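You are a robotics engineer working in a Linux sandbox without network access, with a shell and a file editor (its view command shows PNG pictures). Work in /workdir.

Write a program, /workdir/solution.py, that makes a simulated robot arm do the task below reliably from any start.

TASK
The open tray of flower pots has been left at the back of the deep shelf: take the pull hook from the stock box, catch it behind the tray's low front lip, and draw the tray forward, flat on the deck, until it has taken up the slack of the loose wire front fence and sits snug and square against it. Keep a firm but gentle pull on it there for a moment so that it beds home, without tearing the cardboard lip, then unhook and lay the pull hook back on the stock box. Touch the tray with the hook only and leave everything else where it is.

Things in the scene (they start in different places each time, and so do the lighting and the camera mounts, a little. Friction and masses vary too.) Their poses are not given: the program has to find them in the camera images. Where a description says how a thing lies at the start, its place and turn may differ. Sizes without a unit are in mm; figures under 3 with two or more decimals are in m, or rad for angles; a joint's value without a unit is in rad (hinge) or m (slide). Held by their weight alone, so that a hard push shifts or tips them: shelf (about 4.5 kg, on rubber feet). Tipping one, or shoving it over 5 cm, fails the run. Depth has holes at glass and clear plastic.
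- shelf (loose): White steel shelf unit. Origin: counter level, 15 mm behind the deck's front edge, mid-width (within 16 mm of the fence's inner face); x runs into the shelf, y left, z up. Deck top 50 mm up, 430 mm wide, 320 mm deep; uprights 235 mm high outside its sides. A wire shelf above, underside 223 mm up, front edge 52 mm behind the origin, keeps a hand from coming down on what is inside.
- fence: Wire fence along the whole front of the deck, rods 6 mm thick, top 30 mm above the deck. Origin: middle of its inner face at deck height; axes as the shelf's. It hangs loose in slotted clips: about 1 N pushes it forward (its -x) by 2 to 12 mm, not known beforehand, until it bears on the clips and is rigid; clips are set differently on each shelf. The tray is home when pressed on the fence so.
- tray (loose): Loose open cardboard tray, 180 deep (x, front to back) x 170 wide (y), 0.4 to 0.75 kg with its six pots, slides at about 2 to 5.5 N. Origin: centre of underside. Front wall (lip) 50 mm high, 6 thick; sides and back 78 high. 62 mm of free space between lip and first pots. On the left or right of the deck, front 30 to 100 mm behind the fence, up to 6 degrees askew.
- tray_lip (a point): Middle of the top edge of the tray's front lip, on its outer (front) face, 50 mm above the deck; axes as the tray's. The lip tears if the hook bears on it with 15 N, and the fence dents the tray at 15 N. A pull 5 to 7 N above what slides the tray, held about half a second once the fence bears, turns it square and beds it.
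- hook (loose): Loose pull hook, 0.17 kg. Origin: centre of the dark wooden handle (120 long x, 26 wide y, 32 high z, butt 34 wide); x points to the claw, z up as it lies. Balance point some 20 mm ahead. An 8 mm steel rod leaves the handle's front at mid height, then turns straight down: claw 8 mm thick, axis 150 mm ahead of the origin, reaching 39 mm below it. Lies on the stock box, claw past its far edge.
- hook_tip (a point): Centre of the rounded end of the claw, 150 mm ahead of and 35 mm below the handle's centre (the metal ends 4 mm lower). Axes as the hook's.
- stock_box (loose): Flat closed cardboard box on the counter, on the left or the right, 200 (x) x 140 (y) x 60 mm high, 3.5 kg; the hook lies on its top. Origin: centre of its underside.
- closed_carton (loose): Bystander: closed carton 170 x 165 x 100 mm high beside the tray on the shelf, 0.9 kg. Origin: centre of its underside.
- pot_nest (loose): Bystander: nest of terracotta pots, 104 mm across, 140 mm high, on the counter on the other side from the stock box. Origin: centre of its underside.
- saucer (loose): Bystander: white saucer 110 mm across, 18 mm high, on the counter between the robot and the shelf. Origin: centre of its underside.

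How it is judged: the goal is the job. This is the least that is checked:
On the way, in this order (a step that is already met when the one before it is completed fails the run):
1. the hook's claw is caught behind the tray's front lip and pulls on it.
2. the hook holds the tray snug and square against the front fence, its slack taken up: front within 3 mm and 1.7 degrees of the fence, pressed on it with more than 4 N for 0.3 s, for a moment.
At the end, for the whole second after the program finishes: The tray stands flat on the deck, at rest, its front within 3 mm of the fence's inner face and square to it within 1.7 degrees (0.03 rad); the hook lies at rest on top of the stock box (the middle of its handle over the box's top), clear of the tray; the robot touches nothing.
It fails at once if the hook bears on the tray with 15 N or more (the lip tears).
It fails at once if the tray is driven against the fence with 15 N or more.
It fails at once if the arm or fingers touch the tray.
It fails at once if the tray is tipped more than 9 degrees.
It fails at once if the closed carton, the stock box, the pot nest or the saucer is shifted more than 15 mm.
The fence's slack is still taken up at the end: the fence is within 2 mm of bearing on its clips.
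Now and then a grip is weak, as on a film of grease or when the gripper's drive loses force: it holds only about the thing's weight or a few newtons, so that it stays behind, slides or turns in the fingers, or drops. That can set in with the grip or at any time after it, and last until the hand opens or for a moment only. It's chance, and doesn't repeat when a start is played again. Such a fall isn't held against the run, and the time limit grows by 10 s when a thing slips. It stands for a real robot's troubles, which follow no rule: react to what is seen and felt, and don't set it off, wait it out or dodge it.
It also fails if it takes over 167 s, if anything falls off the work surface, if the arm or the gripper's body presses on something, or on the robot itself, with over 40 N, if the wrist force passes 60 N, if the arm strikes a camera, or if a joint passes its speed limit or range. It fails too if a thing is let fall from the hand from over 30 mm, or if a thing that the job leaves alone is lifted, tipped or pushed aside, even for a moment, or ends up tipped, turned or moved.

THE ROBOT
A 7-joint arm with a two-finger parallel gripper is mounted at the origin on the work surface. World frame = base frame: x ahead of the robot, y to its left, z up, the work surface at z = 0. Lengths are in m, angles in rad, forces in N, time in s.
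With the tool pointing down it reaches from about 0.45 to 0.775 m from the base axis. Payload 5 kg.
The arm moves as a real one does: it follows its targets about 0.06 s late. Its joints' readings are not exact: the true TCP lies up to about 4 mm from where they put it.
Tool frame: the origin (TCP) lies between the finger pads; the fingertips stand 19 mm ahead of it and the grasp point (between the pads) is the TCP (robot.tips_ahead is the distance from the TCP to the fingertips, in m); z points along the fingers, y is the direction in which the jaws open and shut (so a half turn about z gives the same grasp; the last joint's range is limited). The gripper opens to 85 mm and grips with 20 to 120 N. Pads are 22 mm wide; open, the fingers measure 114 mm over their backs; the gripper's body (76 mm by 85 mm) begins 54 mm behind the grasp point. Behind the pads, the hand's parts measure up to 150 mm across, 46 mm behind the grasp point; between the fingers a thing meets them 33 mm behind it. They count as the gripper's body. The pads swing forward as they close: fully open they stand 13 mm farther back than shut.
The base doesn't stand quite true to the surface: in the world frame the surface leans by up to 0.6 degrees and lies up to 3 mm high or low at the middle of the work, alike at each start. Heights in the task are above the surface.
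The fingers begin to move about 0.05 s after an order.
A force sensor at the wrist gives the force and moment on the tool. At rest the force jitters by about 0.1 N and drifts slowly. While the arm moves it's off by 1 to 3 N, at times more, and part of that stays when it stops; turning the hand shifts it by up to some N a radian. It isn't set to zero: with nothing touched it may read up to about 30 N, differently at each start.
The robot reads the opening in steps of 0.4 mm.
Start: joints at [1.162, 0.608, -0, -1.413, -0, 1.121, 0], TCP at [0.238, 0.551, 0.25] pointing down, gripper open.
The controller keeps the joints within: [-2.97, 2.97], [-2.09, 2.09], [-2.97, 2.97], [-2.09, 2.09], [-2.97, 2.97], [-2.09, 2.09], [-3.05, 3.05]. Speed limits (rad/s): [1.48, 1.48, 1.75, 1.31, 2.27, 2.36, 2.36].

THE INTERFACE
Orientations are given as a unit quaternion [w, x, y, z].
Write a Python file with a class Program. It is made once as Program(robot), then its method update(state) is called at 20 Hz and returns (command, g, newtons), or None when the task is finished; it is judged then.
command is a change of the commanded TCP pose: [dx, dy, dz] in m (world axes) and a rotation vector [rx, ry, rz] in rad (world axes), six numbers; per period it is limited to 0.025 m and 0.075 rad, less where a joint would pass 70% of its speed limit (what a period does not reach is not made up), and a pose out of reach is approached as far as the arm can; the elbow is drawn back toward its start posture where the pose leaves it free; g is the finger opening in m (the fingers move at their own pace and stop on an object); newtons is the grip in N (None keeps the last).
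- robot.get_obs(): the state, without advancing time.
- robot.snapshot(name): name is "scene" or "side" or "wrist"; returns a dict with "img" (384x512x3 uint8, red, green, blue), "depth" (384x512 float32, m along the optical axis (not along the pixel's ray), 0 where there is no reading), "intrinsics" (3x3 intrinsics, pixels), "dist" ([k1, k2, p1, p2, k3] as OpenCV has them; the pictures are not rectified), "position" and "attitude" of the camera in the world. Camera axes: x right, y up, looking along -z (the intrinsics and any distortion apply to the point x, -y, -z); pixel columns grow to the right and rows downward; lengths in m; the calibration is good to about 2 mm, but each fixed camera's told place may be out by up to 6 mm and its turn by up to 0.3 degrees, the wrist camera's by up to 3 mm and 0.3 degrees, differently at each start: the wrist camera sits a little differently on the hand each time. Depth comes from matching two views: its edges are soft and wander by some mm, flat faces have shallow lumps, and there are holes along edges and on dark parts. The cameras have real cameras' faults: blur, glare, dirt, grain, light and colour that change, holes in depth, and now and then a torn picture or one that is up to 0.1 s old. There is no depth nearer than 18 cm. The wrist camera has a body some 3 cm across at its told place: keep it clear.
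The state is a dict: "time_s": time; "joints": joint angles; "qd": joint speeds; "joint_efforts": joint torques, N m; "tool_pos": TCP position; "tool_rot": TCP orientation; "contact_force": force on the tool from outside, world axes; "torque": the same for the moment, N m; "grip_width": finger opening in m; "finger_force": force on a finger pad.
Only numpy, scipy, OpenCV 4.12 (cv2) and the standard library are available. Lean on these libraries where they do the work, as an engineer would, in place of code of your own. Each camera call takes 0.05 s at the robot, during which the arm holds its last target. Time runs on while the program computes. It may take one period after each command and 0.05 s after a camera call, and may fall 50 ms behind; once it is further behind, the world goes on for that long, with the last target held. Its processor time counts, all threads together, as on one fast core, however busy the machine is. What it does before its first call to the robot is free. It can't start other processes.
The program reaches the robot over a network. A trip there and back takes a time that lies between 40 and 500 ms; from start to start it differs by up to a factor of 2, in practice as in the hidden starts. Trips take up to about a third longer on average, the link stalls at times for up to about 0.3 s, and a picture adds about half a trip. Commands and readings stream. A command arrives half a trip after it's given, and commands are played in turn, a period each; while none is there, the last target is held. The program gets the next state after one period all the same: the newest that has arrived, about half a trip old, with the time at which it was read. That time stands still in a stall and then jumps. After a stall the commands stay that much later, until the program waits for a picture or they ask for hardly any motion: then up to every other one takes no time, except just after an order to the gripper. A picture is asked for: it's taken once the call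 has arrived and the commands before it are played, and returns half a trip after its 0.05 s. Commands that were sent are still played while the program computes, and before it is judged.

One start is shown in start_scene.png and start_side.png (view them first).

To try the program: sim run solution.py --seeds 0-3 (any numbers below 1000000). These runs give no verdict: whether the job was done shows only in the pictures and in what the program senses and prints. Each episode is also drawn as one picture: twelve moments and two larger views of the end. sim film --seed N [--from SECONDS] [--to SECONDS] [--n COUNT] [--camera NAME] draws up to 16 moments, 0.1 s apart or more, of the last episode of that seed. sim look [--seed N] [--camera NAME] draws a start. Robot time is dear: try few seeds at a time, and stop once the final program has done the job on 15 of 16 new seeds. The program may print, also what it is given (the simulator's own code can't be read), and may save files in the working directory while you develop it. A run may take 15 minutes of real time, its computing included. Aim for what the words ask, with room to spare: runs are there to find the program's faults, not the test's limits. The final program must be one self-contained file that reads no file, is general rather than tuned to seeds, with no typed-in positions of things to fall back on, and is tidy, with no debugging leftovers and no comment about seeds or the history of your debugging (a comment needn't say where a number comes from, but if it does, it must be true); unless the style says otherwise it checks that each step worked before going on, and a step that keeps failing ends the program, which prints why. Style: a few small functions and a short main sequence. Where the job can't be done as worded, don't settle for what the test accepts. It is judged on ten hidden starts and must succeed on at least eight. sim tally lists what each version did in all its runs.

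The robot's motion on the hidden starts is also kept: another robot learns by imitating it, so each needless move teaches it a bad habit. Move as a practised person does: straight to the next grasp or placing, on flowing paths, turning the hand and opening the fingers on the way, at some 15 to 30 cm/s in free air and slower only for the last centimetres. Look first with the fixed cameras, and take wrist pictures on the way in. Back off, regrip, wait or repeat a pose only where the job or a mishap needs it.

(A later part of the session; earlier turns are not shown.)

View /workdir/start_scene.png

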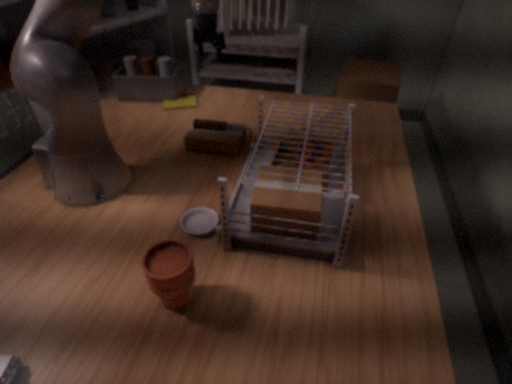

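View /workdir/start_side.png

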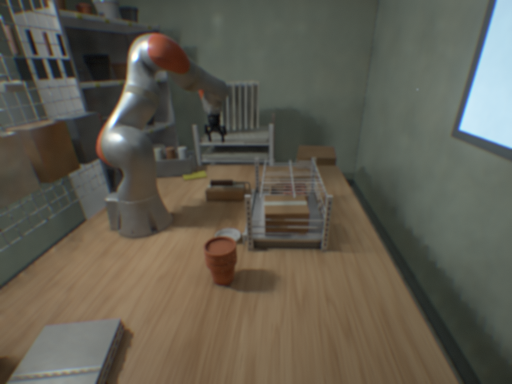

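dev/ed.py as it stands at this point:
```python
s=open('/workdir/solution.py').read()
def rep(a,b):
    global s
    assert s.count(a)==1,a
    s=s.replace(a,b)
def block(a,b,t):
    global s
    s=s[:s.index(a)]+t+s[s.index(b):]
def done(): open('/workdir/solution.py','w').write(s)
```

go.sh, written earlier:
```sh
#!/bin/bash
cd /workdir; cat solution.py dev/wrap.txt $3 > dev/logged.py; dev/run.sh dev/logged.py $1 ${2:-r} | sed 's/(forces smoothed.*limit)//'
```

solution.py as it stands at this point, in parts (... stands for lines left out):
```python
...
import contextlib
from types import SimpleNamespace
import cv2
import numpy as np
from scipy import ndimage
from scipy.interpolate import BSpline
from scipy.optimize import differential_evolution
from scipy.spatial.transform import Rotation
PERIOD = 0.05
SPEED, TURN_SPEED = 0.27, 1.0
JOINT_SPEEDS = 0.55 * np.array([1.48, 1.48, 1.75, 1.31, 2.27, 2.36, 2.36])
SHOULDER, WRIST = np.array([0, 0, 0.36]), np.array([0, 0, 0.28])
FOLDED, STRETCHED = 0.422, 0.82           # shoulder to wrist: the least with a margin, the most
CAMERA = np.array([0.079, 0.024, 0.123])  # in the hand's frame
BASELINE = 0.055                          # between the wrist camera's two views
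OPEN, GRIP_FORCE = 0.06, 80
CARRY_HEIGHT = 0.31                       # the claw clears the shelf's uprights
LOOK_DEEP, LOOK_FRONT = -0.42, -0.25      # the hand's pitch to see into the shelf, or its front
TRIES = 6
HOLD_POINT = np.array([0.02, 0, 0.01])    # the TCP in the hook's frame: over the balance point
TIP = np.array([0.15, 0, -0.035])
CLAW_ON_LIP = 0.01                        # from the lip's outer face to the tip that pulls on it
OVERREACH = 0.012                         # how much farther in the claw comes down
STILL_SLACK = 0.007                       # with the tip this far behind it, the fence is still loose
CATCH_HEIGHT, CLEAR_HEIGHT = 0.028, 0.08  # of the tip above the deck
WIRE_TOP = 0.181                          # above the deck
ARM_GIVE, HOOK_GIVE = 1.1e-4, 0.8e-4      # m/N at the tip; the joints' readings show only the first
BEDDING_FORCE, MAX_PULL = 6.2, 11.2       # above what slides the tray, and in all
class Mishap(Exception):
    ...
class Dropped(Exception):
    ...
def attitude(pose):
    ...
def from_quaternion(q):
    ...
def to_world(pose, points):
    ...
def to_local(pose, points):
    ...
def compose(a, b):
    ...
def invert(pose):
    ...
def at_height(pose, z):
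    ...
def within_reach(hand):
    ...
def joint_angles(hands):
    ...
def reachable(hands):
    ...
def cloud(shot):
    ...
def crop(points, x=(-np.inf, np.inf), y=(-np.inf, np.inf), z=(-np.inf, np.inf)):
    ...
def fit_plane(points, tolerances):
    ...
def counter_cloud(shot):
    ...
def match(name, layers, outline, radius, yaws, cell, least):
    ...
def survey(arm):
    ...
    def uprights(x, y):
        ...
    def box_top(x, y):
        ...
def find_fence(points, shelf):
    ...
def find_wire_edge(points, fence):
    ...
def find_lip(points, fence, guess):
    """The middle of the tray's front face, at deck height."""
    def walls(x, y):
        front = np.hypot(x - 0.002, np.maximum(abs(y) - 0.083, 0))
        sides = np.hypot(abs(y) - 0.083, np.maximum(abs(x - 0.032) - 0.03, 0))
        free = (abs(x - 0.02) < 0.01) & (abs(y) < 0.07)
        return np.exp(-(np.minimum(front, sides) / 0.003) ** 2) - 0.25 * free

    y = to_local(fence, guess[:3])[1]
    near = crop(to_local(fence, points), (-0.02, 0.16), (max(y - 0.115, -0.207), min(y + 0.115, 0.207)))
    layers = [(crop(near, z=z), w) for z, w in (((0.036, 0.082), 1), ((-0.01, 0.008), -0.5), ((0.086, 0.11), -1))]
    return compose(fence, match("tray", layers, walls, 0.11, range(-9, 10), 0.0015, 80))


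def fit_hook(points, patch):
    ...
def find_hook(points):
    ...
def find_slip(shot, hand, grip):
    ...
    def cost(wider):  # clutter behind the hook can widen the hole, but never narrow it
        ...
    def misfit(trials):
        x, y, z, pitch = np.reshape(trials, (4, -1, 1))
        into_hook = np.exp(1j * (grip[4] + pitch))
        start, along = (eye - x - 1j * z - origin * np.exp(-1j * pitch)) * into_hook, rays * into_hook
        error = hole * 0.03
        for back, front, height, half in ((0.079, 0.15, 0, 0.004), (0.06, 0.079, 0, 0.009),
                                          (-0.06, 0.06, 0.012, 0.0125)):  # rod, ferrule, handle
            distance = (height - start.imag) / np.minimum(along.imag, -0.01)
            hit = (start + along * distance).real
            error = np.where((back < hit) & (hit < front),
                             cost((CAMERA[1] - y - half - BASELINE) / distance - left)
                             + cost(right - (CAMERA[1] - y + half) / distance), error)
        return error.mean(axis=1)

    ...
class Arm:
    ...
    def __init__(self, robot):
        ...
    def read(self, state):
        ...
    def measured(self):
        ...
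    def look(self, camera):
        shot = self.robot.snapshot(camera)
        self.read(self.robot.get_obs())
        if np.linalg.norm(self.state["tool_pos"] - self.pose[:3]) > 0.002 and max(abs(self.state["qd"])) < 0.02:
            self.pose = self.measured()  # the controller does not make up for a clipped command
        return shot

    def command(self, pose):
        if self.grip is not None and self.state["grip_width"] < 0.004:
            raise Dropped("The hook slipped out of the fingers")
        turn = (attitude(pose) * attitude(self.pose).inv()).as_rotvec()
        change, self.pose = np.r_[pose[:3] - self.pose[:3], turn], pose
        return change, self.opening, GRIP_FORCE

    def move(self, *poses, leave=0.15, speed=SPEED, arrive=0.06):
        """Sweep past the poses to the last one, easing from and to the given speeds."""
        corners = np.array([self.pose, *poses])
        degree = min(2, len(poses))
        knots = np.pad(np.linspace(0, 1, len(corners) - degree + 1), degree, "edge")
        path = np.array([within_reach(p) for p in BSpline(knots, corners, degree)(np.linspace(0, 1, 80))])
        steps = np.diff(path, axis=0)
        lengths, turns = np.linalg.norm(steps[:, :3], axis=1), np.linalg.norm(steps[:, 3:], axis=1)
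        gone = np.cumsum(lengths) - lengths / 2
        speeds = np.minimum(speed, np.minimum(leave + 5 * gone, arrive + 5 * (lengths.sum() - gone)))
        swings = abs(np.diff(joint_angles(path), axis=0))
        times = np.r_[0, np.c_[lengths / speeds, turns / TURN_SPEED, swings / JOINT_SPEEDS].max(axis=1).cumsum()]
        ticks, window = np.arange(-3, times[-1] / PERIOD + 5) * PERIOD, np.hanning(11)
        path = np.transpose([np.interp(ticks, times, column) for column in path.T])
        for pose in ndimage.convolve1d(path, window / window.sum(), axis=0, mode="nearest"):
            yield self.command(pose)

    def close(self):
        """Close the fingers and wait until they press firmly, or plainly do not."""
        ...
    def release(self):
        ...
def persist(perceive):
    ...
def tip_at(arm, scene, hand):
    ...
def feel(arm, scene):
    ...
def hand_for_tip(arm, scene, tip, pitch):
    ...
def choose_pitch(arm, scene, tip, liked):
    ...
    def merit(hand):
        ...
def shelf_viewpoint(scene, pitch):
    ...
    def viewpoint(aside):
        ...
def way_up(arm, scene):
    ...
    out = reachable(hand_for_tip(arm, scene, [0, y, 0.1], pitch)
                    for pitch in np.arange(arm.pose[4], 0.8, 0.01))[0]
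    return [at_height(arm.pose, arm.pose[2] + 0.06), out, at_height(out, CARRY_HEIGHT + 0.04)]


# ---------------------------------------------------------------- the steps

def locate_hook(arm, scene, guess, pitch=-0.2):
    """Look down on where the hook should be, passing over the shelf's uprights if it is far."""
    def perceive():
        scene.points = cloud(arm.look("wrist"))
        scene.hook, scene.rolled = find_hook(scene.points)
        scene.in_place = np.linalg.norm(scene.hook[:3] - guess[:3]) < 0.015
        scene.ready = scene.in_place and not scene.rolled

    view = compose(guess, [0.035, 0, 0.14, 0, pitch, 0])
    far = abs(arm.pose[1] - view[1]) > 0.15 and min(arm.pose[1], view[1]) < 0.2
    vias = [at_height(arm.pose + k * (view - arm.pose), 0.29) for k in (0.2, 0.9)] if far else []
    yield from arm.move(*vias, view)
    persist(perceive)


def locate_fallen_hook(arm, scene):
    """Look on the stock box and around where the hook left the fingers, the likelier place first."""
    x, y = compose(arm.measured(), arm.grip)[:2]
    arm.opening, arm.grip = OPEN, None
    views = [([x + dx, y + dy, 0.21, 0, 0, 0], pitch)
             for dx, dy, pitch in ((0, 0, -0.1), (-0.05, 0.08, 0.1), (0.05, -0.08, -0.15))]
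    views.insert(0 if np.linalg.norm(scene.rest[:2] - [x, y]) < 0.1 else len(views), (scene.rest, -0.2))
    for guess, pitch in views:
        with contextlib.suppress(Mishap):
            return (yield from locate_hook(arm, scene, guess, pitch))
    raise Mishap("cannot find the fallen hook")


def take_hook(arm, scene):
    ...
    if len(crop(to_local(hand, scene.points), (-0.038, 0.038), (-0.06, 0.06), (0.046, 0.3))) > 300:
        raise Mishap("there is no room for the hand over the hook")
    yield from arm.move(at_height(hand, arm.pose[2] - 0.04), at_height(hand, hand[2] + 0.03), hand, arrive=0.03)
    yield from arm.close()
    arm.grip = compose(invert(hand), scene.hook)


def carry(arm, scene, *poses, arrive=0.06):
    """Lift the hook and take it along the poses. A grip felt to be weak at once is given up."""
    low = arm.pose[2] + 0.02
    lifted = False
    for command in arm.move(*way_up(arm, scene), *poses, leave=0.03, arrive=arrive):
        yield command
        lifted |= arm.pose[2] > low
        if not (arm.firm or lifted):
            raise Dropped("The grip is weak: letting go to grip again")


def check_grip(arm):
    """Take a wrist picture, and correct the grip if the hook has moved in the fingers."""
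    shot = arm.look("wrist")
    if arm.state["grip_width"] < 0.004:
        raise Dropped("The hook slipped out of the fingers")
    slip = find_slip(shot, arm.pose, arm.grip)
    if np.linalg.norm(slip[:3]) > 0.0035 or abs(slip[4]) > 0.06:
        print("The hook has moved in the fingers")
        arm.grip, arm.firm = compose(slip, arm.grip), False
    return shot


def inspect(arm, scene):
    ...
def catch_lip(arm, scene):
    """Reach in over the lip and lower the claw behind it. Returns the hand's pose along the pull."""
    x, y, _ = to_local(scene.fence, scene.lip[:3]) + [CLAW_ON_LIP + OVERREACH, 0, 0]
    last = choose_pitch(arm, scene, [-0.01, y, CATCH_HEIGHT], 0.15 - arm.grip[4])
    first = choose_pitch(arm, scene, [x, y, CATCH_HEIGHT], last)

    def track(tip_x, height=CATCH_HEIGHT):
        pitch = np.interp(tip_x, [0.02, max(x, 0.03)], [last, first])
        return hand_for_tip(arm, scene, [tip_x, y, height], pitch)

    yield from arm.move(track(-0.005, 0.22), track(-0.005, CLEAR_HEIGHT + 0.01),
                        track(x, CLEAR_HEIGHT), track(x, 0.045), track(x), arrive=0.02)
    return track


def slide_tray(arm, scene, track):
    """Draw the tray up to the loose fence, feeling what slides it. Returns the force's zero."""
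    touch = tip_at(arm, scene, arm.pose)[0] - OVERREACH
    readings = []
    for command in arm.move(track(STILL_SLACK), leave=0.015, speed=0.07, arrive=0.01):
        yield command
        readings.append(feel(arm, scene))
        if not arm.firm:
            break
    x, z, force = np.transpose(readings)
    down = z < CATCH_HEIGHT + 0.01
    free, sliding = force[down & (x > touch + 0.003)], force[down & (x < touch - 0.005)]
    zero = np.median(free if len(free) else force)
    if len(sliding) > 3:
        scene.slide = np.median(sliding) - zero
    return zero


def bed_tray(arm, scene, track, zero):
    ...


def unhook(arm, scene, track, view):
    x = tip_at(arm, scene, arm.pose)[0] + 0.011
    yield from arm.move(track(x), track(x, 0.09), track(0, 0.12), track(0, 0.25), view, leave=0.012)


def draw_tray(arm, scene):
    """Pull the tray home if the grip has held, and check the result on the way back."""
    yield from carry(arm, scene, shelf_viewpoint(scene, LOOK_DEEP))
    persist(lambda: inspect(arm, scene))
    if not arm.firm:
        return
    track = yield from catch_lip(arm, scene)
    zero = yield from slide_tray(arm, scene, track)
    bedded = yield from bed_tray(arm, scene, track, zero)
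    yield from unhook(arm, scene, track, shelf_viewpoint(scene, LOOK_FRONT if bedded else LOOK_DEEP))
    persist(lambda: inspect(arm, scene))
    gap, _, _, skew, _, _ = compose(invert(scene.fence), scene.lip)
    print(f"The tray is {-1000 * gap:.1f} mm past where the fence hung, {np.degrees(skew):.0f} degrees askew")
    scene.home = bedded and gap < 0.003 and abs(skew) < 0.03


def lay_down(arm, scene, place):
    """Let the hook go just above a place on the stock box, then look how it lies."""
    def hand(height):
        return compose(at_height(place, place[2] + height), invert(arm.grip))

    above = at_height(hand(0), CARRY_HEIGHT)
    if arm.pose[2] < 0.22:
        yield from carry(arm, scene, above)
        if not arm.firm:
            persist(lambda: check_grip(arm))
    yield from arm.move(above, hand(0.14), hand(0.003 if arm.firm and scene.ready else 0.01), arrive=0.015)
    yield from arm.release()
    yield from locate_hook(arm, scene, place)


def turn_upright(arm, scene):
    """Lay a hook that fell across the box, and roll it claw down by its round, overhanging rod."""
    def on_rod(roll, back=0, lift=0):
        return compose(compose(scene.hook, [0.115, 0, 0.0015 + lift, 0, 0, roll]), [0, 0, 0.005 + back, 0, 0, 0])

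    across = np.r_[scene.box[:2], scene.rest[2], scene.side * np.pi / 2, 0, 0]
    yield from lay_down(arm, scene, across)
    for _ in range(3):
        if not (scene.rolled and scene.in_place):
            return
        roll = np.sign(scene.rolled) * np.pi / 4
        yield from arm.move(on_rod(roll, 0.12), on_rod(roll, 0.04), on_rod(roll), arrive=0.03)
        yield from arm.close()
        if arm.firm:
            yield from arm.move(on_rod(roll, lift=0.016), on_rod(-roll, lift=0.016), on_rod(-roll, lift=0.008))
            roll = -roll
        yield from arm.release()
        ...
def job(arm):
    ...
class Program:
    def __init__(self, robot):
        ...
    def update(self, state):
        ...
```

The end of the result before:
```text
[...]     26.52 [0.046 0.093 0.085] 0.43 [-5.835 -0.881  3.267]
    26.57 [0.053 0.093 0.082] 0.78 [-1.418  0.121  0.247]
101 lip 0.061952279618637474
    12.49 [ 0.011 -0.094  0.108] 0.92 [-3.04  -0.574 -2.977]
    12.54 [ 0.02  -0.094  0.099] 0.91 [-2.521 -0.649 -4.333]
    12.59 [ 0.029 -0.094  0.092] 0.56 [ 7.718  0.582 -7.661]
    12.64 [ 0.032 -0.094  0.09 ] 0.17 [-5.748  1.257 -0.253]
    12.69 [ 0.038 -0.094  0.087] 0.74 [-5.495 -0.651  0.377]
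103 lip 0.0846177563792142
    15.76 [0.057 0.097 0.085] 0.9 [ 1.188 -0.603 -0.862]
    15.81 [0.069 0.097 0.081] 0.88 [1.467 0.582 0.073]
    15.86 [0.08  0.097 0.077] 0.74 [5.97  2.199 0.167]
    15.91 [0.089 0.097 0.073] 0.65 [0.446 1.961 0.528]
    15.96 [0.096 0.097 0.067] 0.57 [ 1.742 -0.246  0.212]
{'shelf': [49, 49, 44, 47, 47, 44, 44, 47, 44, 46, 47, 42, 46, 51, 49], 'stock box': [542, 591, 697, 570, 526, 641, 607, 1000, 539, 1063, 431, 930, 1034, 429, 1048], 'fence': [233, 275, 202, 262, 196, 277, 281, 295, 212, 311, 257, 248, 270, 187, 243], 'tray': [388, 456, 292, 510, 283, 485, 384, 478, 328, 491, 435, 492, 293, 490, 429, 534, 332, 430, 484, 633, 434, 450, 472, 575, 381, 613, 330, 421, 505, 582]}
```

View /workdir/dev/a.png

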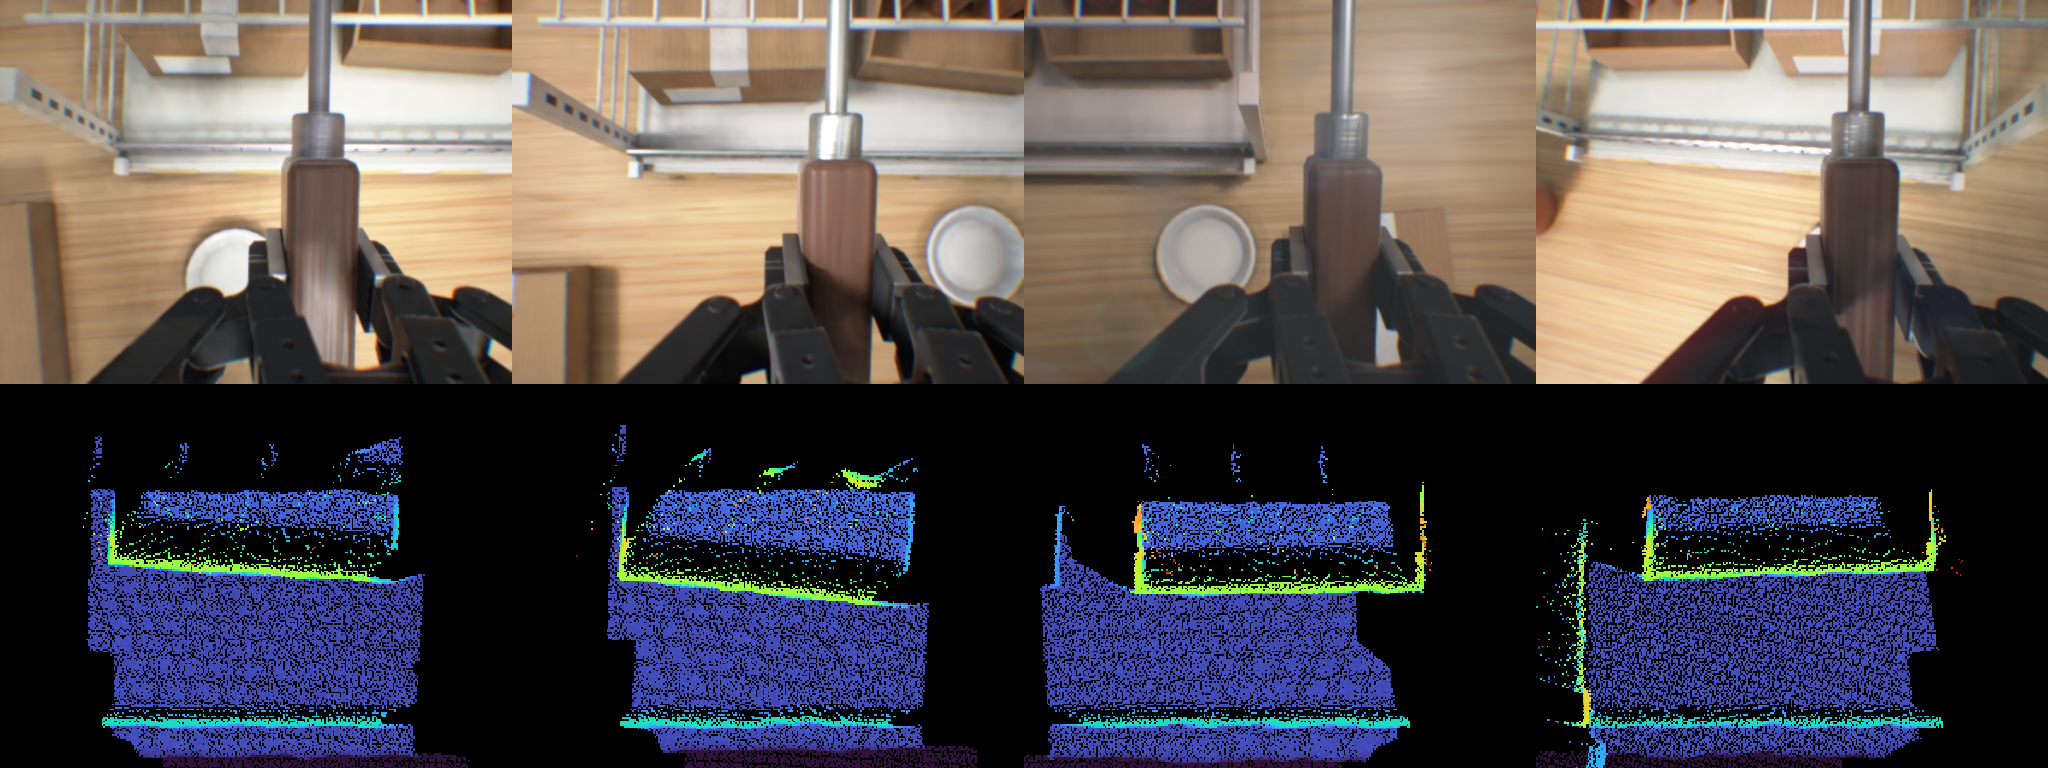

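```bash
cd /workdir/dev; python3 - <<'E'
from ed import *
rep("0.06, 0.012,","0.06, 0.0115,")
rep("> 0.0035 or abs(slip[4]) > 0.06","> 0.005 or abs(slip[4]) > 0.07")
rep("speed=SPEED, arrive=0.06):\n        \"\"\"Sweep","speed=SPEED, arrive=0.06, while_firm=False):\n        \"\"\"Sweep")
rep('''mode="nearest"):
            yield self.command(pose)
''','''mode="nearest"):
            yield self.command(pose)
            if while_firm and not self.firm:
                return
''')
rep("track(x), arrive=0.02)","track(x), arrive=0.02, while_firm=True)")
rep("arrive=0.01):","arrive=0.01, while_firm=True):")
rep('''        if not arm.firm:
            break
''','')
block("    x = tip_at(arm, scene, arm.pose)[0] + 0.011","def draw_tray",'''    """Ease the claw off the lip, then lift it out in front of the wire shelf."""
    x, _, z = tip_at(arm, scene, arm.pose) + [0.011, 0, -0.005]
    way_out = [(x, CATCH_HEIGHT), (x, 0.09), (0, 0.12), (0, 0.25)]
    yield from arm.move(*(track(*tip) for tip in way_out if tip[1] > z), view, leave=0.012)


''')
block("    above = at_height(hand(0)","    yield from arm.release()\n    yield from locate_hook(arm, scene, place)",'''    above = at_height(hand(0), CARRY_HEIGHT)
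    if arm.pose[2] < 0.22:
        yield from carry(arm, scene, above)
    if arm.firm:
        yield from arm.move(above, hand(0.14), hand(0.003 if scene.ready else 0.01),
                            arrive=0.015, while_firm=True)
    if not arm.firm and arm.pose[2] > hand(0.028)[2]:
        persist(lambda: check_grip(arm))
        yield from arm.move(at_height(hand(0), arm.pose[2]), at_height(hand(0), min(arm.pose[2], 0.22)),
                            hand(0.01), arrive=0.015)
''')
rep("def carry(arm, scene, *poses, arrive=0.06):","def carry(arm, scene, goal):")
rep("take it along the poses.","take it to a pose.")
rep("*poses, leave=0.03, arrive=arrive):","goal, leave=0.03):")
rep("    lifted = False\n","")
rep("        lifted |= arm.pose[2] > low\n        if not (arm.firm or lifted):","        if not arm.firm and arm.pose[2] < low:")
rep('''            self.pose = self.measured()  # the controller does not make up for a clipped command
''','''            self.pose = self.measured()  # the controller does not make up for a clipped command
''')
rep('''        if np.linalg.norm(self.state["tool_pos"] - self.pose[:3]) > 0.002 and max(abs(self.state["qd"])) < 0.02:''','''        at_rest = max(abs(self.state["qd"])) < 0.02
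        if at_rest and np.linalg.norm(self.state["tool_pos"] - self.pose[:3]) > 0.002:''')
rep('''    def command(self, pose):
        if self.grip is not None and self.state["grip_width"] < 0.004:
            raise Dropped("The hook slipped out of the fingers")
''','''    def check_held(self):
        if self.grip is not None and self.state["grip_width"] < 0.004:
            raise Dropped("The hook slipped out of the fingers")

    def command(self, pose):
        self.check_held()
''')
rep('''    if arm.state["grip_width"] < 0.004:
        raise Dropped("The hook slipped out of the fingers")
''','''    arm.check_held()
''')
rep("0.0015, 80)","0.0015, 120)")
done()
E
cat ../solution.py; awk 'length>112' ../solution.py
cat > dropD.txt <<'E'
_Q=Program
class Program(_Q):
    seen=set()
    def update(s,st):
        step=s.D['log'][-1]['step'] if s.D['log'] else []
        for k,z in (('catch_lip',.2),('lay_down',.2)):
            if k in step and 'locate_hook' not in step and s.p.arm.firm and s.p.arm.pose[2]<z and k not in s.seen: s.seen.add(k); print('FAKE',k); st=dict(st,finger_force=30.)
        return _Q.update(s,st)
E
./go.sh 6 dd dev/dropD.txt
```

```text
"""Draw the tray of pots up to the shelf's fence with the pull hook, then lay the hook back.

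A pose is [x, y, z, yaw, pitch, roll]; positive pitch is nose down. The hand's frame has its
origin at the TCP, x toward the wrist camera's side and z toward the wrist. A grip is the hook's
pose in that frame. Steps that move the arm are generators which yield one command a period.
"""
import contextlib
from types import SimpleNamespace

import cv2
import numpy as np
from scipy import ndimage
from scipy.interpolate import BSpline
from scipy.optimize import differential_evolution
from scipy.spatial.transform import Rotation

PERIOD = 0.05
SPEED, TURN_SPEED = 0.27, 1.0
JOINT_SPEEDS = 0.55 * np.array([1.48, 1.48, 1.75, 1.31, 2.27, 2.36, 2.36])
SHOULDER, WRIST = np.array([0, 0, 0.36]), np.array([0, 0, 0.28])
FOLDED, STRETCHED = 0.422, 0.82           # shoulder to wrist: the least with a margin, the most
CAMERA = np.array([0.079, 0.024, 0.123])  # in the hand's frame
BASELINE = 0.055                          # between the wrist camera's two views
OPEN, GRIP_FORCE = 0.06, 80
CARRY_HEIGHT = 0.31                       # the claw clears the shelf's uprights
LOOK_DEEP, LOOK_FRONT = -0.42, -0.25      # the hand's pitch to see into the shelf, or its front
TRIES = 6

HOLD_POINT = np.array([0.02, 0, 0.01])    # the TCP in the hook's frame: over the balance point
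TIP = np.array([0.15, 0, -0.035])
CLAW_ON_LIP = 0.01                        # from the lip's outer face to the tip that pulls on it
OVERREACH = 0.012                         # how much farther in the claw comes down
STILL_SLACK = 0.007                       # with the tip this far behind it, the fence is still loose
CATCH_HEIGHT, CLEAR_HEIGHT = 0.028, 0.08  # of the tip above the deck
WIRE_TOP = 0.181                          # above the deck
ARM_GIVE, HOOK_GIVE = 1.1e-4, 0.8e-4      # m/N at the tip; the joints' readings show only the first
BEDDING_FORCE, MAX_PULL = 6.2, 11.2       # above what slides the tray, and in all


class Mishap(Exception):
    """A step did not work."""


class Dropped(Exception):
    """The fingers have lost the hook."""


# ---------------------------------------------------------------- geometry

def attitude(pose):
    return Rotation.from_euler("ZYX", pose[3:])


def from_quaternion(q):
    return Rotation.from_quat(np.roll(q, -1))


def to_world(pose, points):
    return attitude(pose).apply(points) + pose[:3]


def to_local(pose, points):
    return attitude(pose).inv().apply(np.subtract(points, pose[:3]))


def compose(a, b):
    return np.r_[to_world(a, b[:3]), (attitude(a) * attitude(b)).as_euler("ZYX")]


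def invert(pose):
    return np.r_[to_local(pose, [0, 0, 0]), attitude(pose).inv().as_euler("ZYX")]


def at_height(pose, z):
    return np.r_[pose[:2], z, pose[3:]]


def within_reach(hand):
    """The hand's pose, moved outward if the elbow cannot fold that far."""
    wrist = to_world(hand, WRIST) - SHOULDER
    least = np.sqrt(max(FOLDED ** 2 - wrist[2] ** 2, 0))
    return np.r_[hand[:2] + wrist[:2] * max(least / np.hypot(*wrist[:2]) - 1, 0), hand[2:]]


def joint_angles(hands):
    """The joints' angles for poses of the hand, with the elbow upright."""
    turns = Rotation.from_euler("ZYX", hands[:, 3:])
    x, y, z = (hands[:, :3] + turns.apply(WRIST) - SHOULDER).T
    base, lean = np.arctan2(y, x), np.arctan2(np.hypot(x, y), z)
    half_bend = np.arccos(np.minimum(np.sqrt(x ** 2 + y ** 2 + z ** 2) / STRETCHED, 1))
    forearm = Rotation.from_euler("ZY", np.c_[base, lean + half_bend - np.pi])
    wrist = np.unwrap((forearm.inv() * turns).as_euler("ZYZ"), axis=0)
    return np.c_[base, lean - half_bend, 0 * base, -2 * half_bend, wrist * [-1, 1, -1]]


def reachable(hands):
    """Those of the hand's poses that the arm can take, in the order given."""
    hands = [hand for hand in hands if np.array_equal(within_reach(hand), hand)]
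    if not hands:
        raise Mishap("the next pose is out of reach")
    return hands


# ---------------------------------------------------------------- seeing

def cloud(shot):
    rows, cols = np.nonzero(shot["depth"])
    pixels = np.float32(np.c_[cols, rows])[:, None]
    x, y = cv2.undistortPoints(pixels, shot["intrinsics"], shot["dist"])[:, 0].T
    points = np.c_[x, -y, -np.ones_like(x)] * shot["depth"][rows, cols, None]
    return from_quaternion(shot["attitude"]).apply(points) + shot["position"]


def crop(points, x=(-np.inf, np.inf), y=(-np.inf, np.inf), z=(-np.inf, np.inf)):
    low, high = np.transpose([x, y, z])
    return points[((points > low) & (points < high)).all(axis=1)]


def fit_plane(points, tolerances):
    """(a, b, c) of z = ax + by + c, and the points that lie on it."""
    near = points
    for tolerance in tolerances:
        plane = np.linalg.lstsq(np.c_[near[:, :2], np.ones(len(near))], near[:, 2], rcond=None)[0]
        near = points[abs(points[:, :2] @ plane[:2] + plane[2] - points[:, 2]) < tolerance]
    return plane, near


def counter_cloud(shot):
    """A fixed camera's points in front of the robot, with heights taken from the counter."""
    points = crop(cloud(shot), (0.2, 1.0), (-0.62, 0.62), (-0.03, 0.26))
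    plane, _ = fit_plane(crop(points[::10], z=(-0.03, 0.03)), (0.012, 0.006, 0.004))
    points[:, 2] -= points[:, :2] @ plane[:2] + plane[2]
    return points


def match(name, layers, outline, radius, yaws, cell, least):
    """The pose at which an outline, seen from above, covers most of the (points, weight) layers."""
    if not len(layers[0][0]):
        raise Mishap(f"cannot see the {name}")
    low, high = layers[0][0].min(axis=0) - 0.1, layers[0][0].max(axis=0) + 0.1
    edges = [np.arange(low[k], high[k], cell) for k in (0, 1)]
    plan = np.float32(sum(w * (np.histogram2d(*p.T[:2], edges)[0] > 0) for p, w in layers))
    n = int(radius / cell)
    u, v = np.mgrid[-n:n + 1, -n:n + 1] * cell
    fits = []
    for yaw in np.radians(yaws):
        kernel = outline(u * np.cos(yaw) + v * np.sin(yaw), v * np.cos(yaw) - u * np.sin(yaw))
        scores = cv2.filter2D(plan, -1, np.float32(kernel), borderType=cv2.BORDER_CONSTANT)
        _, score, _, (j, i) = cv2.minMaxLoc(scores)
        fits.append((score, edges[0][i] + cell / 2, edges[1][j] + cell / 2, 0, yaw, 0, 0))
    score, *pose = max(fits)
    if score < least:
        raise Mishap(f"cannot make out the {name}")
    return np.array(pose)


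def survey(arm):
    """The scene as the fixed cameras show it; wrist pictures and the pull refine it later."""
    def uprights(x, y):
        return np.exp(-((abs(x) - 0.142) / 0.01) ** 2 - ((abs(y) - 0.222) / 0.014) ** 2)

    def box_top(x, y):
        return (abs(x) < 0.1) & (abs(y) < 0.07)

    points = np.vstack([counter_cloud(arm.look(name)) for name in ("scene", "side")])
    middle = match("shelf", [(crop(points, z=(0.17, 0.24)), 1)], uprights,
                   0.3, range(-12, 13), 0.005, 20)
    shelf = compose(middle, [-0.153, 0, 0, 0, 0, 0])
    local = to_local(shelf, points)
    rest = points[(local[:, 0] < -0.03) | (abs(local[:, 1]) > 0.25)]
    layers = [(crop(rest, z=z), w) for z, w in (((0.04, 0.1), 1), ((-1, 0.015), -1), ((0.11, 0.16), -2))]
    box = match("stock box", layers, box_top, 0.13, range(-8, 9, 4), 0.005, 150)
    tray_y = min((-0.105, 0.105),  # the side without the closed carton's top
                 key=lambda y: len(crop(local, (0.05, 0.27), (y - 0.07, y + 0.07), (0.143, 0.161))))
    return SimpleNamespace(shelf=shelf, box=box, side=np.sign(box[1]), fence=at_height(shelf, 0.05),
                           lip=compose(shelf, [0.07, tray_y, 0.05, 0, 0, 0]),
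                           wire_edge=None, slide=3.0, home=False)


def find_fence(points, shelf):
    """The middle of the fence's inner face, at deck height."""
    near = crop(to_local(shelf, points), (-0.025, 0.03), (-0.19, 0.19))
    deck = crop(near, z=(0.03, 0.065))
    if len(deck) < 300:
        raise Mishap("cannot see the deck")
    z = np.median(deck[:, 2])
    rod = crop(near, z=(z + 0.026, z + 0.034))
    line = match("fence", [(rod, 1), (crop(near, z=(z + 0.038, z + 0.11)), -1)],
                 lambda x, y: abs(x) < 0.004, 0.2, range(-3, 4), 0.002, 60)
    rod = rod[abs(to_local(line, rod)[:, 0]) < 0.006]
    slope, x = np.polyfit(rod[:, 1], rod[:, 0], 1)
    return compose(shelf, [x + 0.003, 0, z, -slope, 0, 0])


def find_wire_edge(points, fence):
    """How far behind the fence the wire shelf begins."""
    wires = crop(to_local(fence, points), (0.025, 0.1), (-0.19, 0.19), (0.173, 0.188))
    if len(wires) < 100:
        raise Mishap("cannot see the wire shelf")
    return np.percentile(wires[:, 0], 5)


def find_lip(points, fence, guess):
    """The middle of the tray's front face, at deck height."""
    def walls(x, y):
        front = np.hypot(x - 0.002, np.maximum(abs(y) - 0.083, 0))
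        sides = np.hypot(abs(y) - 0.083, np.maximum(abs(x - 0.032) - 0.03, 0))
        free = (abs(x - 0.02) < 0.01) & (abs(y) < 0.07)
        return np.exp(-(np.minimum(front, sides) / 0.003) ** 2) - 0.25 * free

    y = to_local(fence, guess[:3])[1]
    near = crop(to_local(fence, points), (-0.02, 0.16), (max(y - 0.115, -0.207), min(y + 0.115, 0.207)))
    layers = [(crop(near, z=z), w) for z, w in (((0.036, 0.082), 1), ((-0.01, 0.008), -0.5), ((0.086, 0.11), -1))]
    return compose(fence, match("tray", layers, walls, 0.11, range(-9, 10), 0.0015, 120))


def fit_hook(points, patch):
    """The hook's pose with z out of its upper face, and the quarter turns it has rolled by."""
    plane, top = fit_plane(patch, (0.008, 0.004, 0.0025, 0.0025))
    if len(top) < 400:
        return None
    normal = np.r_[-plane[:2], 1]
    axis = np.linalg.svd(top - top.mean(axis=0), full_matrices=False)[2][0]
    for ahead in (axis, -axis):
        turn = Rotation.align_vectors([ahead, normal], [[1, 0, 0], [0, 0, 1]])[0].as_euler("ZYX")
        face = np.r_[top.mean(axis=0), turn * (abs(turn) > [0, 0.03, 0.12])]
        (back, right, _), (front, left, _) = np.percentile(to_local(face, top), (0.5, 99.5), axis=0)
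        if not (0.07 < front - back < 0.14 and 0.017 < left - right < 0.04):
            return None
        hook = compose(face, [front - 0.06, 0, -0.016, 0, 0, 0])
        local = to_local(hook, points)
        flanks = sum(len(crop(local, (-0.04, 0.05), (y - 0.008, y + 0.008), (0.008, 0.06))) for y in (-0.03, 0.03))
        steel = crop(local, z=(-0.003, 0.012))
        rod, around = (len(crop(steel, (0.082, 0.11), (-y, y))) for y in (0.008, 0.025))
        if flanks < 0.12 * len(top) and rod > max(40, 0.6 * around):
            claws = [len(crop(local, (0.136, 0.162), (y - 0.013, y + 0.013), (z - 0.013, z + 0.013)))
                     for y, z in ((-0.026, 0.008), (0.026, 0.008), (0, 0.026))]
            return hook, np.argmax([claws[0], rod / 4, *claws[1:]]) - 1
    return None


def find_hook(points):
    """Look for a smooth patch of the handle's size with a rod at one end."""
    points = crop(points, z=(-0.02, 0.17))
    cells = tuple(np.int32((points[:, :2] - points[:, :2].min(axis=0)) / 0.002).T)
    heights = np.full(np.max(cells, axis=1) + 1, -1.0)
    np.maximum.at(heights, cells, points[:, 2])
    heights = np.where(heights > -1, heights, ndimage.grey_closing(heights, 5))
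    smooth = ndimage.morphological_gradient(heights, 3) < 0.0045
    labels, _ = ndimage.label(ndimage.binary_opening(smooth, iterations=3))
    areas = np.bincount(labels.ravel()) * 0.002 ** 2
    for label in np.flatnonzero((areas > 0.001) & (areas < 0.005)):
        found = fit_hook(points, points[ndimage.binary_dilation(labels == label)[cells]])
        if found:
            return found
    raise Mishap("cannot see the hook")


def find_slip(shot, hand, grip):
    """How the hook has moved in the fingers, as a pose in the hand's frame.

    The hook is too near for depth, but leaves a hole in it: the hole's right edge is the hook's
    outline in this view, and its left edge the hook's outline in the camera's second view.
    """
    (fx, _, cx), (_, fy, cy), _ = shot["intrinsics"]
    rows, inside = np.arange(0, 226, 2), int(cx + 0.09 * fx)
    depth = shot["depth"][rows]
    left = inside - (depth[:, inside::-1] > 0).argmax(axis=1)
    right = inside + (depth[:, inside:] > 0).argmax(axis=1)
    behind = np.maximum(shot["depth"][rows, left], 0.18)
    hole = right - left > 40
    left, right = (left + 1 - cx) / fx - BASELINE / behind, (right - 1 - cx) / fx
    rays = (attitude(hand).inv() * from_quaternion(shot["attitude"])).apply(
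        np.c_[0 * rows, (cy - rows) / fy, -np.ones(len(rows))])
    rays, eye, origin = (p[..., 0] + 1j * p[..., 2] for p in (rays, CAMERA, grip))  # side view

    def cost(wider):  # clutter behind the hook can widen the hole, but never narrow it
        return np.clip(0.4 * wider, 0, 0.015) + np.clip(-1.5 * wider, 0, 0.03)

    def misfit(trials):
        x, y, z, pitch = np.reshape(trials, (4, -1, 1))
        into_hook = np.exp(1j * (grip[4] + pitch))
        start, along = (eye - x - 1j * z - origin * np.exp(-1j * pitch)) * into_hook, rays * into_hook
        error = hole * 0.03
        for back, front, height, half in ((0.079, 0.15, 0, 0.004), (0.06, 0.079, 0, 0.009),
                                          (-0.06, 0.06, 0.0115, 0.0125)):  # rod, ferrule, handle
            distance = (height - start.imag) / np.minimum(along.imag, -0.01)
            hit = (start + along * distance).real
            error = np.where((back < hit) & (hit < front),
                             cost((CAMERA[1] - y - half - BASELINE) / distance - left)
                             + cost(right - (CAMERA[1] - y + half) / distance), error)
        return error.mean(axis=1)

    fit = differential_evolution(misfit, [(-0.04, 0.07), (-0.005, 0.005), (-0.025, 0.012), (-0.8, 0.8)],
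                                 x0=np.zeros(4), popsize=30, maxiter=60, seed=0, polish=False,
                                 vectorized=True, updating="deferred")
    if fit.fun > 0.012:
        raise Mishap("cannot see how the hook sits in the fingers")
    return np.array([fit.x[0], 0, fit.x[2], 0, fit.x[3], 0])


# ---------------------------------------------------------------- moving

class Arm:
    """Keeps the commanded pose and the grip, and turns paths into commands."""

    def __init__(self, robot):
        self.robot, self.state = robot, robot.get_obs()
        self.pose, self.opening = self.measured(), OPEN
        self.grip, self.firm = None, False

    def read(self, state):
        self.state = state
        self.firm &= state["finger_force"] > 0.8 * GRIP_FORCE

    def measured(self):
        hand = from_quaternion(self.state["tool_rot"]) * Rotation.from_euler("x", np.pi)
        return np.r_[self.state["tool_pos"], hand.as_euler("ZYX")]

    def look(self, camera):
        shot = self.robot.snapshot(camera)
        self.read(self.robot.get_obs())
        at_rest = max(abs(self.state["qd"])) < 0.02
        if at_rest and np.linalg.norm(self.state["tool_pos"] - self.pose[:3]) > 0.002:
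            self.pose = self.measured()  # the controller does not make up for a clipped command
< truncated lines 326-358 >
...he fingers and wait until they press firmly, or plainly do not."""
        self.opening = 0
        for _ in range(35):
            yield self.command(self.pose)
            self.firm = self.state["finger_force"] > 0.9 * GRIP_FORCE
            if self.firm:
                return

    def release(self):
        self.opening, self.grip = OPEN, None
        for _ in range(60):
            yield self.command(self.pose)
            if self.state["grip_width"] > 0.036:
                return
        raise Mishap("the fingers do not open")


def persist(perceive):
    """Take a picture again when it cannot be read."""
    for _ in range(2):
        try:
            return perceive()
        except Mishap as mishap:
            print(f"Looking again: {mishap}")
    return perceive()


def tip_at(arm, scene, hand):
    """Where the hook's tip is, in the fence's frame, for a pose of the hand."""
    return to_local(scene.fence, to_world(hand, to_world(arm.grip, TIP)))


def feel(arm, scene):
    """The tip's distance behind the fence, its height, and the force reading along the pull."""
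    x, _, z = tip_at(arm, scene, arm.measured())
    return x, z, attitude(scene.fence).inv().apply(arm.state["contact_force"])[0]


def hand_for_tip(arm, scene, tip, pitch):
    """The hand's pose that puts the hook's tip at a point given in the fence's frame."""
    hand = np.array([0, 0, 0, scene.fence[3], pitch, 0])
    hand[:3] = to_world(scene.fence, tip) - to_world(hand, to_world(arm.grip, TIP))
    return hand


def choose_pitch(arm, scene, tip, liked):
    """The reachable pitch nearest the liked one that keeps hand and camera off the wire shelf."""
    def merit(hand):
        camera, body = to_local(scene.fence, to_world(hand, [CAMERA, [0.038, 0, 0.09]]))
        camera_room = max(scene.wire_edge - camera[0], camera[2] - WIRE_TOP) - 0.02
        return min(camera_room, scene.wire_edge - body[0], 0.015) - 0.003 * abs(hand[4] - liked)

    pitches = np.arange(0.05, 0.7, 0.01) - arm.grip[4]
    return max(reachable(hand_for_tip(arm, scene, tip, pitch) for pitch in pitches), key=merit)[4]


def shelf_viewpoint(scene, pitch):
    """A pose between box and tray from which the tray is seen beside the hook, under the wires."""
    def viewpoint(aside):
        roll = -scene.side * (np.arctan2(aside, 0.38) - np.arctan2(nearest, 0.38))
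        camera = [-0.06, y + scene.side * aside, 0.45, 0, pitch, roll]
        return compose(compose(scene.shelf, camera), np.r_[-CAMERA, 0, 0, 0])

    y = to_local(scene.shelf, scene.lip[:3])[1]
    nearest = 0.185 if scene.side > 0 else 0.13
    return reachable(map(viewpoint, np.arange(nearest, 0.5, 0.01)))[0]


def way_up(arm, scene):
    """Poses that lift a hook just gripped, drawing it out first if it fell under the wire shelf."""
    x, y, _ = tip_at(arm, scene, arm.pose)
    if x < 0.01 or abs(y) > 0.215:
        return [at_height(arm.pose, z) for z in (0.22, CARRY_HEIGHT)]
    out = reachable(hand_for_tip(arm, scene, [0, y, 0.1], pitch)
                    for pitch in np.arange(arm.pose[4], 0.8, 0.01))[0]
    return [at_height(arm.pose, arm.pose[2] + 0.06), out, at_height(out, CARRY_HEIGHT + 0.04)]


# ---------------------------------------------------------------- the steps

def locate_hook(arm, scene, guess, pitch=-0.2):
    """Look down on where the hook should be, passing over the shelf's uprights if it is far."""
    def perceive():
        scene.points = cloud(arm.look("wrist"))
        scene.hook, scene.rolled = find_hook(scene.points)
        scene.in_place = np.linalg.norm(scene.hook[:3] - guess[:3]) < 0.015
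        scene.ready = scene.in_place and not scene.rolled

    view = compose(guess, [0.035, 0, 0.14, 0, pitch, 0])
    far = abs(arm.pose[1] - view[1]) > 0.15 and min(arm.pose[1], view[1]) < 0.2
    vias = [at_height(arm.pose + k * (view - arm.pose), 0.29) for k in (0.2, 0.9)] if far else []
    yield from arm.move(*vias, view)
    persist(perceive)


def locate_fallen_hook(arm, scene):
    """Look on the stock box and around where the hook left the fingers, the likelier place first."""
    x, y = compose(arm.measured(), arm.grip)[:2]
    arm.opening, arm.grip = OPEN, None
    views = [([x + dx, y + dy, 0.21, 0, 0, 0], pitch)
             for dx, dy, pitch in ((0, 0, -0.1), (-0.05, 0.08, 0.1), (0.05, -0.08, -0.15))]
    views.insert(0 if np.linalg.norm(scene.rest[:2] - [x, y]) < 0.1 else len(views), (scene.rest, -0.2))
    for guess, pitch in views:
        with contextlib.suppress(Mishap):
            return (yield from locate_hook(arm, scene, guess, pitch))
    raise Mishap("cannot find the fallen hook")


def take_hook(arm, scene):
    """Grip the handle with the hand leaning back, so that an upright hand dips the claw."""
    point = HOLD_POINT + [0, 0, 0 if scene.ready else 0.004]  # on its side the handle is lower
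    hand = reachable(compose(scene.hook, np.r_[point, 0, pitch - scene.hook[4], 0])
                     for pitch in np.arange(-0.2, 0.6, 0.01))[0]
    if len(crop(to_local(hand, scene.points), (-0.038, 0.038), (-0.06, 0.06), (0.046, 0.3))) > 300:
        raise Mishap("there is no room for the hand over the hook")
    yield from arm.move(at_height(hand, arm.pose[2] - 0.04), at_height(hand, hand[2] + 0.03), hand, arrive=0.03)
    yield from arm.close()
    arm.grip = compose(invert(hand), scene.hook)


def carry(arm, scene, goal):
    """Lift the hook and take it to a pose. A grip felt to be weak at once is given up."""
    low = arm.pose[2] + 0.02
    for command in arm.move(*way_up(arm, scene), goal, leave=0.03):
        yield command
        if not arm.firm and arm.pose[2] < low:
            raise Dropped("The grip is weak: letting go to grip again")


def check_grip(arm):
    """Take a wrist picture, and correct the grip if the hook has moved in the fingers."""
    shot = arm.look("wrist")
    arm.check_held()
    slip = find_slip(shot, arm.pose, arm.grip)
    if np.linalg.norm(slip[:3]) > 0.005 or abs(slip[4]) > 0.07:
        print("The hook has moved in the fingers")
        arm.grip, arm.firm = compose(slip, arm.grip), False
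    return shot


def inspect(arm, scene):
    """Measure the grip, the tray and, the first time, the shelf in one picture."""
    points = cloud(check_grip(arm))
    if scene.wire_edge is None:
        scene.fence = find_fence(points, scene.shelf)
        scene.wire_edge = find_wire_edge(points, scene.fence)
    scene.lip = find_lip(points, scene.fence, scene.lip)


def catch_lip(arm, scene):
    """Reach in over the lip and lower the claw behind it. Returns the hand's pose along the pull."""
    x, y, _ = to_local(scene.fence, scene.lip[:3]) + [CLAW_ON_LIP + OVERREACH, 0, 0]
    last = choose_pitch(arm, scene, [-0.01, y, CATCH_HEIGHT], 0.15 - arm.grip[4])
    first = choose_pitch(arm, scene, [x, y, CATCH_HEIGHT], last)

    def track(tip_x, height=CATCH_HEIGHT):
        pitch = np.interp(tip_x, [0.02, max(x, 0.03)], [last, first])
        return hand_for_tip(arm, scene, [tip_x, y, height], pitch)

    yield from arm.move(track(-0.005, 0.22), track(-0.005, CLEAR_HEIGHT + 0.01),
                        track(x, CLEAR_HEIGHT), track(x, 0.045), track(x), arrive=0.02, while_firm=True)
    return track


def slide_tray(arm, scene, track):
    """Draw the tray up to the loose fence, feeling what slides it. Returns the force's zero."""
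    touch = tip_at(arm, scene, arm.pose)[0] - OVERREACH
    readings = []
    for command in arm.move(track(STILL_SLACK), leave=0.015, speed=0.07, arrive=0.01, while_firm=True):
        yield command
        readings.append(feel(arm, scene))
    x, z, force = np.transpose(readings)
    down = z < CATCH_HEIGHT + 0.01
    free, sliding = force[down & (x > touch + 0.003)], force[down & (x < touch - 0.005)]
    zero = np.median(free if len(free) else force)
    if len(sliding) > 3:
        scene.slide = np.median(sliding) - zero
    return zero


def bed_tray(arm, scene, track, zero):
    """Take up the fence's slack and hold the tray on it; True if the pull was felt and held.

    Readings come late, so the command leads the last position read by no more than would
    stretch arm and hook to the wanted force.
    """
    wanted = min(max(scene.slide, 1.5) + BEDDING_FORCE, MAX_PULL)
    x, trim, hold_time, hold_tip = STILL_SLACK, 0, np.inf, np.inf
    deadline = arm.state["time_s"] + 20
    while arm.firm and x > -0.013 and arm.state["time_s"] < deadline:
        tip, _, force = feel(arm, scene)
        lack = wanted - (force - zero)
        if lack > 1.2 or tip < hold_tip - 0.0004:
            hold_time, hold_tip = arm.state["time_s"], tip
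        elif arm.state["time_s"] - hold_time > 0.5:
            print(f"The tray slid at {scene.slide:.1f} N and was held at {force - zero:.1f} N")
            return True
        if lack < 2.5:
            trim = np.clip(trim + 0.02 * lack, -2, 2)
        goal = tip - (wanted + trim) * ARM_GIVE - lack * HOOK_GIVE
        x += np.clip(0.7 * (goal - x), -0.0003, 0.0003 * (lack < 0))
        yield arm.command(track(x))
    print("The pull did not bed the tray")
    return False


def unhook(arm, scene, track, view):
    """Ease the claw off the lip, then lift it out in front of the wire shelf."""
    x, _, z = tip_at(arm, scene, arm.pose) + [0.011, 0, -0.005]
    way_out = [(x, CATCH_HEIGHT), (x, 0.09), (0, 0.12), (0, 0.25)]
    yield from arm.move(*(track(*tip) for tip in way_out if tip[1] > z), view, leave=0.012)


def draw_tray(arm, scene):
    """Pull the tray home if the grip has held, and check the result on the way back."""
    yield from carry(arm, scene, shelf_viewpoint(scene, LOOK_DEEP))
    persist(lambda: inspect(arm, scene))
    if not arm.firm:
        return
    track = yield from catch_lip(arm, scene)
    zero = yield from slide_tray(arm, scene, track)
    bedded = yield from bed_tray(arm, scene, track, zero)
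    yield from unhook(arm, scene, track, shelf_viewpoint(scene, LOOK_FRONT if bedded else LOOK_DEEP))
    persist(lambda: inspect(arm, scene))
    gap, _, _, skew, _, _ = compose(invert(scene.fence), scene.lip)
    print(f"The tray is {-1000 * gap:.1f} mm past where the fence hung, {np.degrees(skew):.0f} degrees askew")
    scene.home = bedded and gap < 0.003 and abs(skew) < 0.03


def lay_down(arm, scene, place):
    """Let the hook go just above a place on the stock box, then look how it lies."""
    def hand(height):
        return compose(at_height(place, place[2] + height), invert(arm.grip))

    above = at_height(hand(0), CARRY_HEIGHT)
    if arm.pose[2] < 0.22:
        yield from carry(arm, scene, above)
    if arm.firm:
        yield from arm.move(above, hand(0.14), hand(0.003 if scene.ready else 0.01),
                            arrive=0.015, while_firm=True)
    if not arm.firm and arm.pose[2] > hand(0.028)[2]:
        persist(lambda: check_grip(arm))
        yield from arm.move(at_height(hand(0), arm.pose[2]), at_height(hand(0), min(arm.pose[2], 0.22)),
                            hand(0.01), arrive=0.015)
    yield from arm.release()
    yield from locate_hook(arm, scene, place)


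def turn_upright(arm, scene):
    """Lay a hook that fell across the box, and roll it claw down by its round, overhanging rod."""
    def on_rod(roll, back=0, lift=0):
        return compose(compose(scene.hook, [0.115, 0, 0.0015 + lift, 0, 0, roll]), [0, 0, 0.005 + back, 0, 0, 0])

    across = np.r_[scene.box[:2], scene.rest[2], scene.side * np.pi / 2, 0, 0]
    yield from lay_down(arm, scene, across)
    for _ in range(3):
        if not (scene.rolled and scene.in_place):
            return
        roll = np.sign(scene.rolled) * np.pi / 4
        yield from arm.move(on_rod(roll, 0.12), on_rod(roll, 0.04), on_rod(roll), arrive=0.03)
        yield from arm.close()
        if arm.firm:
            yield from arm.move(on_rod(roll, lift=0.016), on_rod(-roll, lift=0.016), on_rod(-roll, lift=0.008))
            roll = -roll
        yield from arm.release()
        yield from arm.move(on_rod(roll, 0.07, 0.008), arrive=SPEED)
        yield from locate_hook(arm, scene, across)


def job(arm):
    scene = persist(lambda: survey(arm))
    yield from locate_hook(arm, scene, scene.box + [-0.03, 0, 0.076, 0, 0, 0])
    scene.rest, scene.ready = np.r_[scene.hook[:4], 0, 0], True
    for _ in range(TRIES):
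        try:
            yield from take_hook(arm, scene)
            if not (scene.home or scene.ready):
                yield from turn_upright(arm, scene)
                continue
            if not scene.home:
                yield from draw_tray(arm, scene)
            yield from lay_down(arm, scene, scene.rest)
        except Dropped as dropped:
            print(dropped)
            yield from locate_fallen_hook(arm, scene)
        if scene.home and scene.in_place:
            print("Done: the tray is home and the hook is back on the stock box")
            return
    raise Mishap(f"the job was not done after gripping the hook {TRIES} times")


class Program:
    def __init__(self, robot):
        self.arm = Arm(robot)
        self.steps = job(self.arm)

    def update(self, state):
        self.arm.read(state)
        try:
            return next(self.steps, None)
        except Mishap as mishap:
            print(f"Giving up: {mishap}")
            return None
    layers = [(crop(near, z=z), w) for z, w in (((0.036, 0.082), 1), ((-0.01, 0.008), -0.5), ((0.086, 0.11), -1))]
        flanks = sum(len(crop(local, (-0.04, 0.05), (y - 0.008, y + 0.008), (0.008, 0.06))) for y in (-0.03, 0.03))
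        times = np.r_[0, np.c_[lengths / speeds, turns / TURN_SPEED, swings / JOINT_SPEEDS].max(axis=1).cumsum()]
        return compose(compose(scene.hook, [0.115, 0, 0.0015 + lift, 0, 0, roll]), [0, 0, 0.005 + back, 0, 0, 0])
seed 6: ran (43.11 s, 0.95 s of it while the program computed)
  peaks : {'wrist_N': 12.48, 'joint_speed': 0.53}
  printed:
       find_hook (array([0.3685, 0.4098, 0.0715, 0.0014, 0.    , 0.    ]), 0)
       find_slip [ 0.0003 -0.0006  0.0152]
       find_wire_edge 0.0461
       find_lip [ 0.0688  0.1068 -0.0349]
    FAKE catch_lip
    The pull did not bed the tray
       find_slip [ 0.0002 -0.0009  0.005 ]
       find_lip [ 0.0695  0.1068 -0.0175]
    The tray is -69.5 mm past where the fence hung, -1 degrees askew
       find_slip [ 0.0002 -0.0009  0.0042]
       find_hook (array([ 0.3686,  0.4096,  0.0717, -0.0014,  0.    ,  0.    ]), 0)
       find_slip [ 0.0001 -0.0011  0.0023]
       find_lip [0.0693 0.1062 0.    ]
    The tray slid at 1.6 N and was held at 7.9 N
       find_slip [ 0.0001 -0.001   0.0202]
       find_lip [-0.0064  0.1074  0.    ]
    The tray is 6.4 mm past where the fence hung, 0 degrees askew
    FAKE lay_down
       find_slip [ 0.0001 -0.0014  0.0128]
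       find_hook (array([0.3681, 0.4089, 0.0717, 0.0078, 0.    , 0.    ]), 0)
    Done: the tray is home and the hook is back on the stock box
seed 6 drawn, picture: /workdir/pics/film_55_6.png
1 run
```

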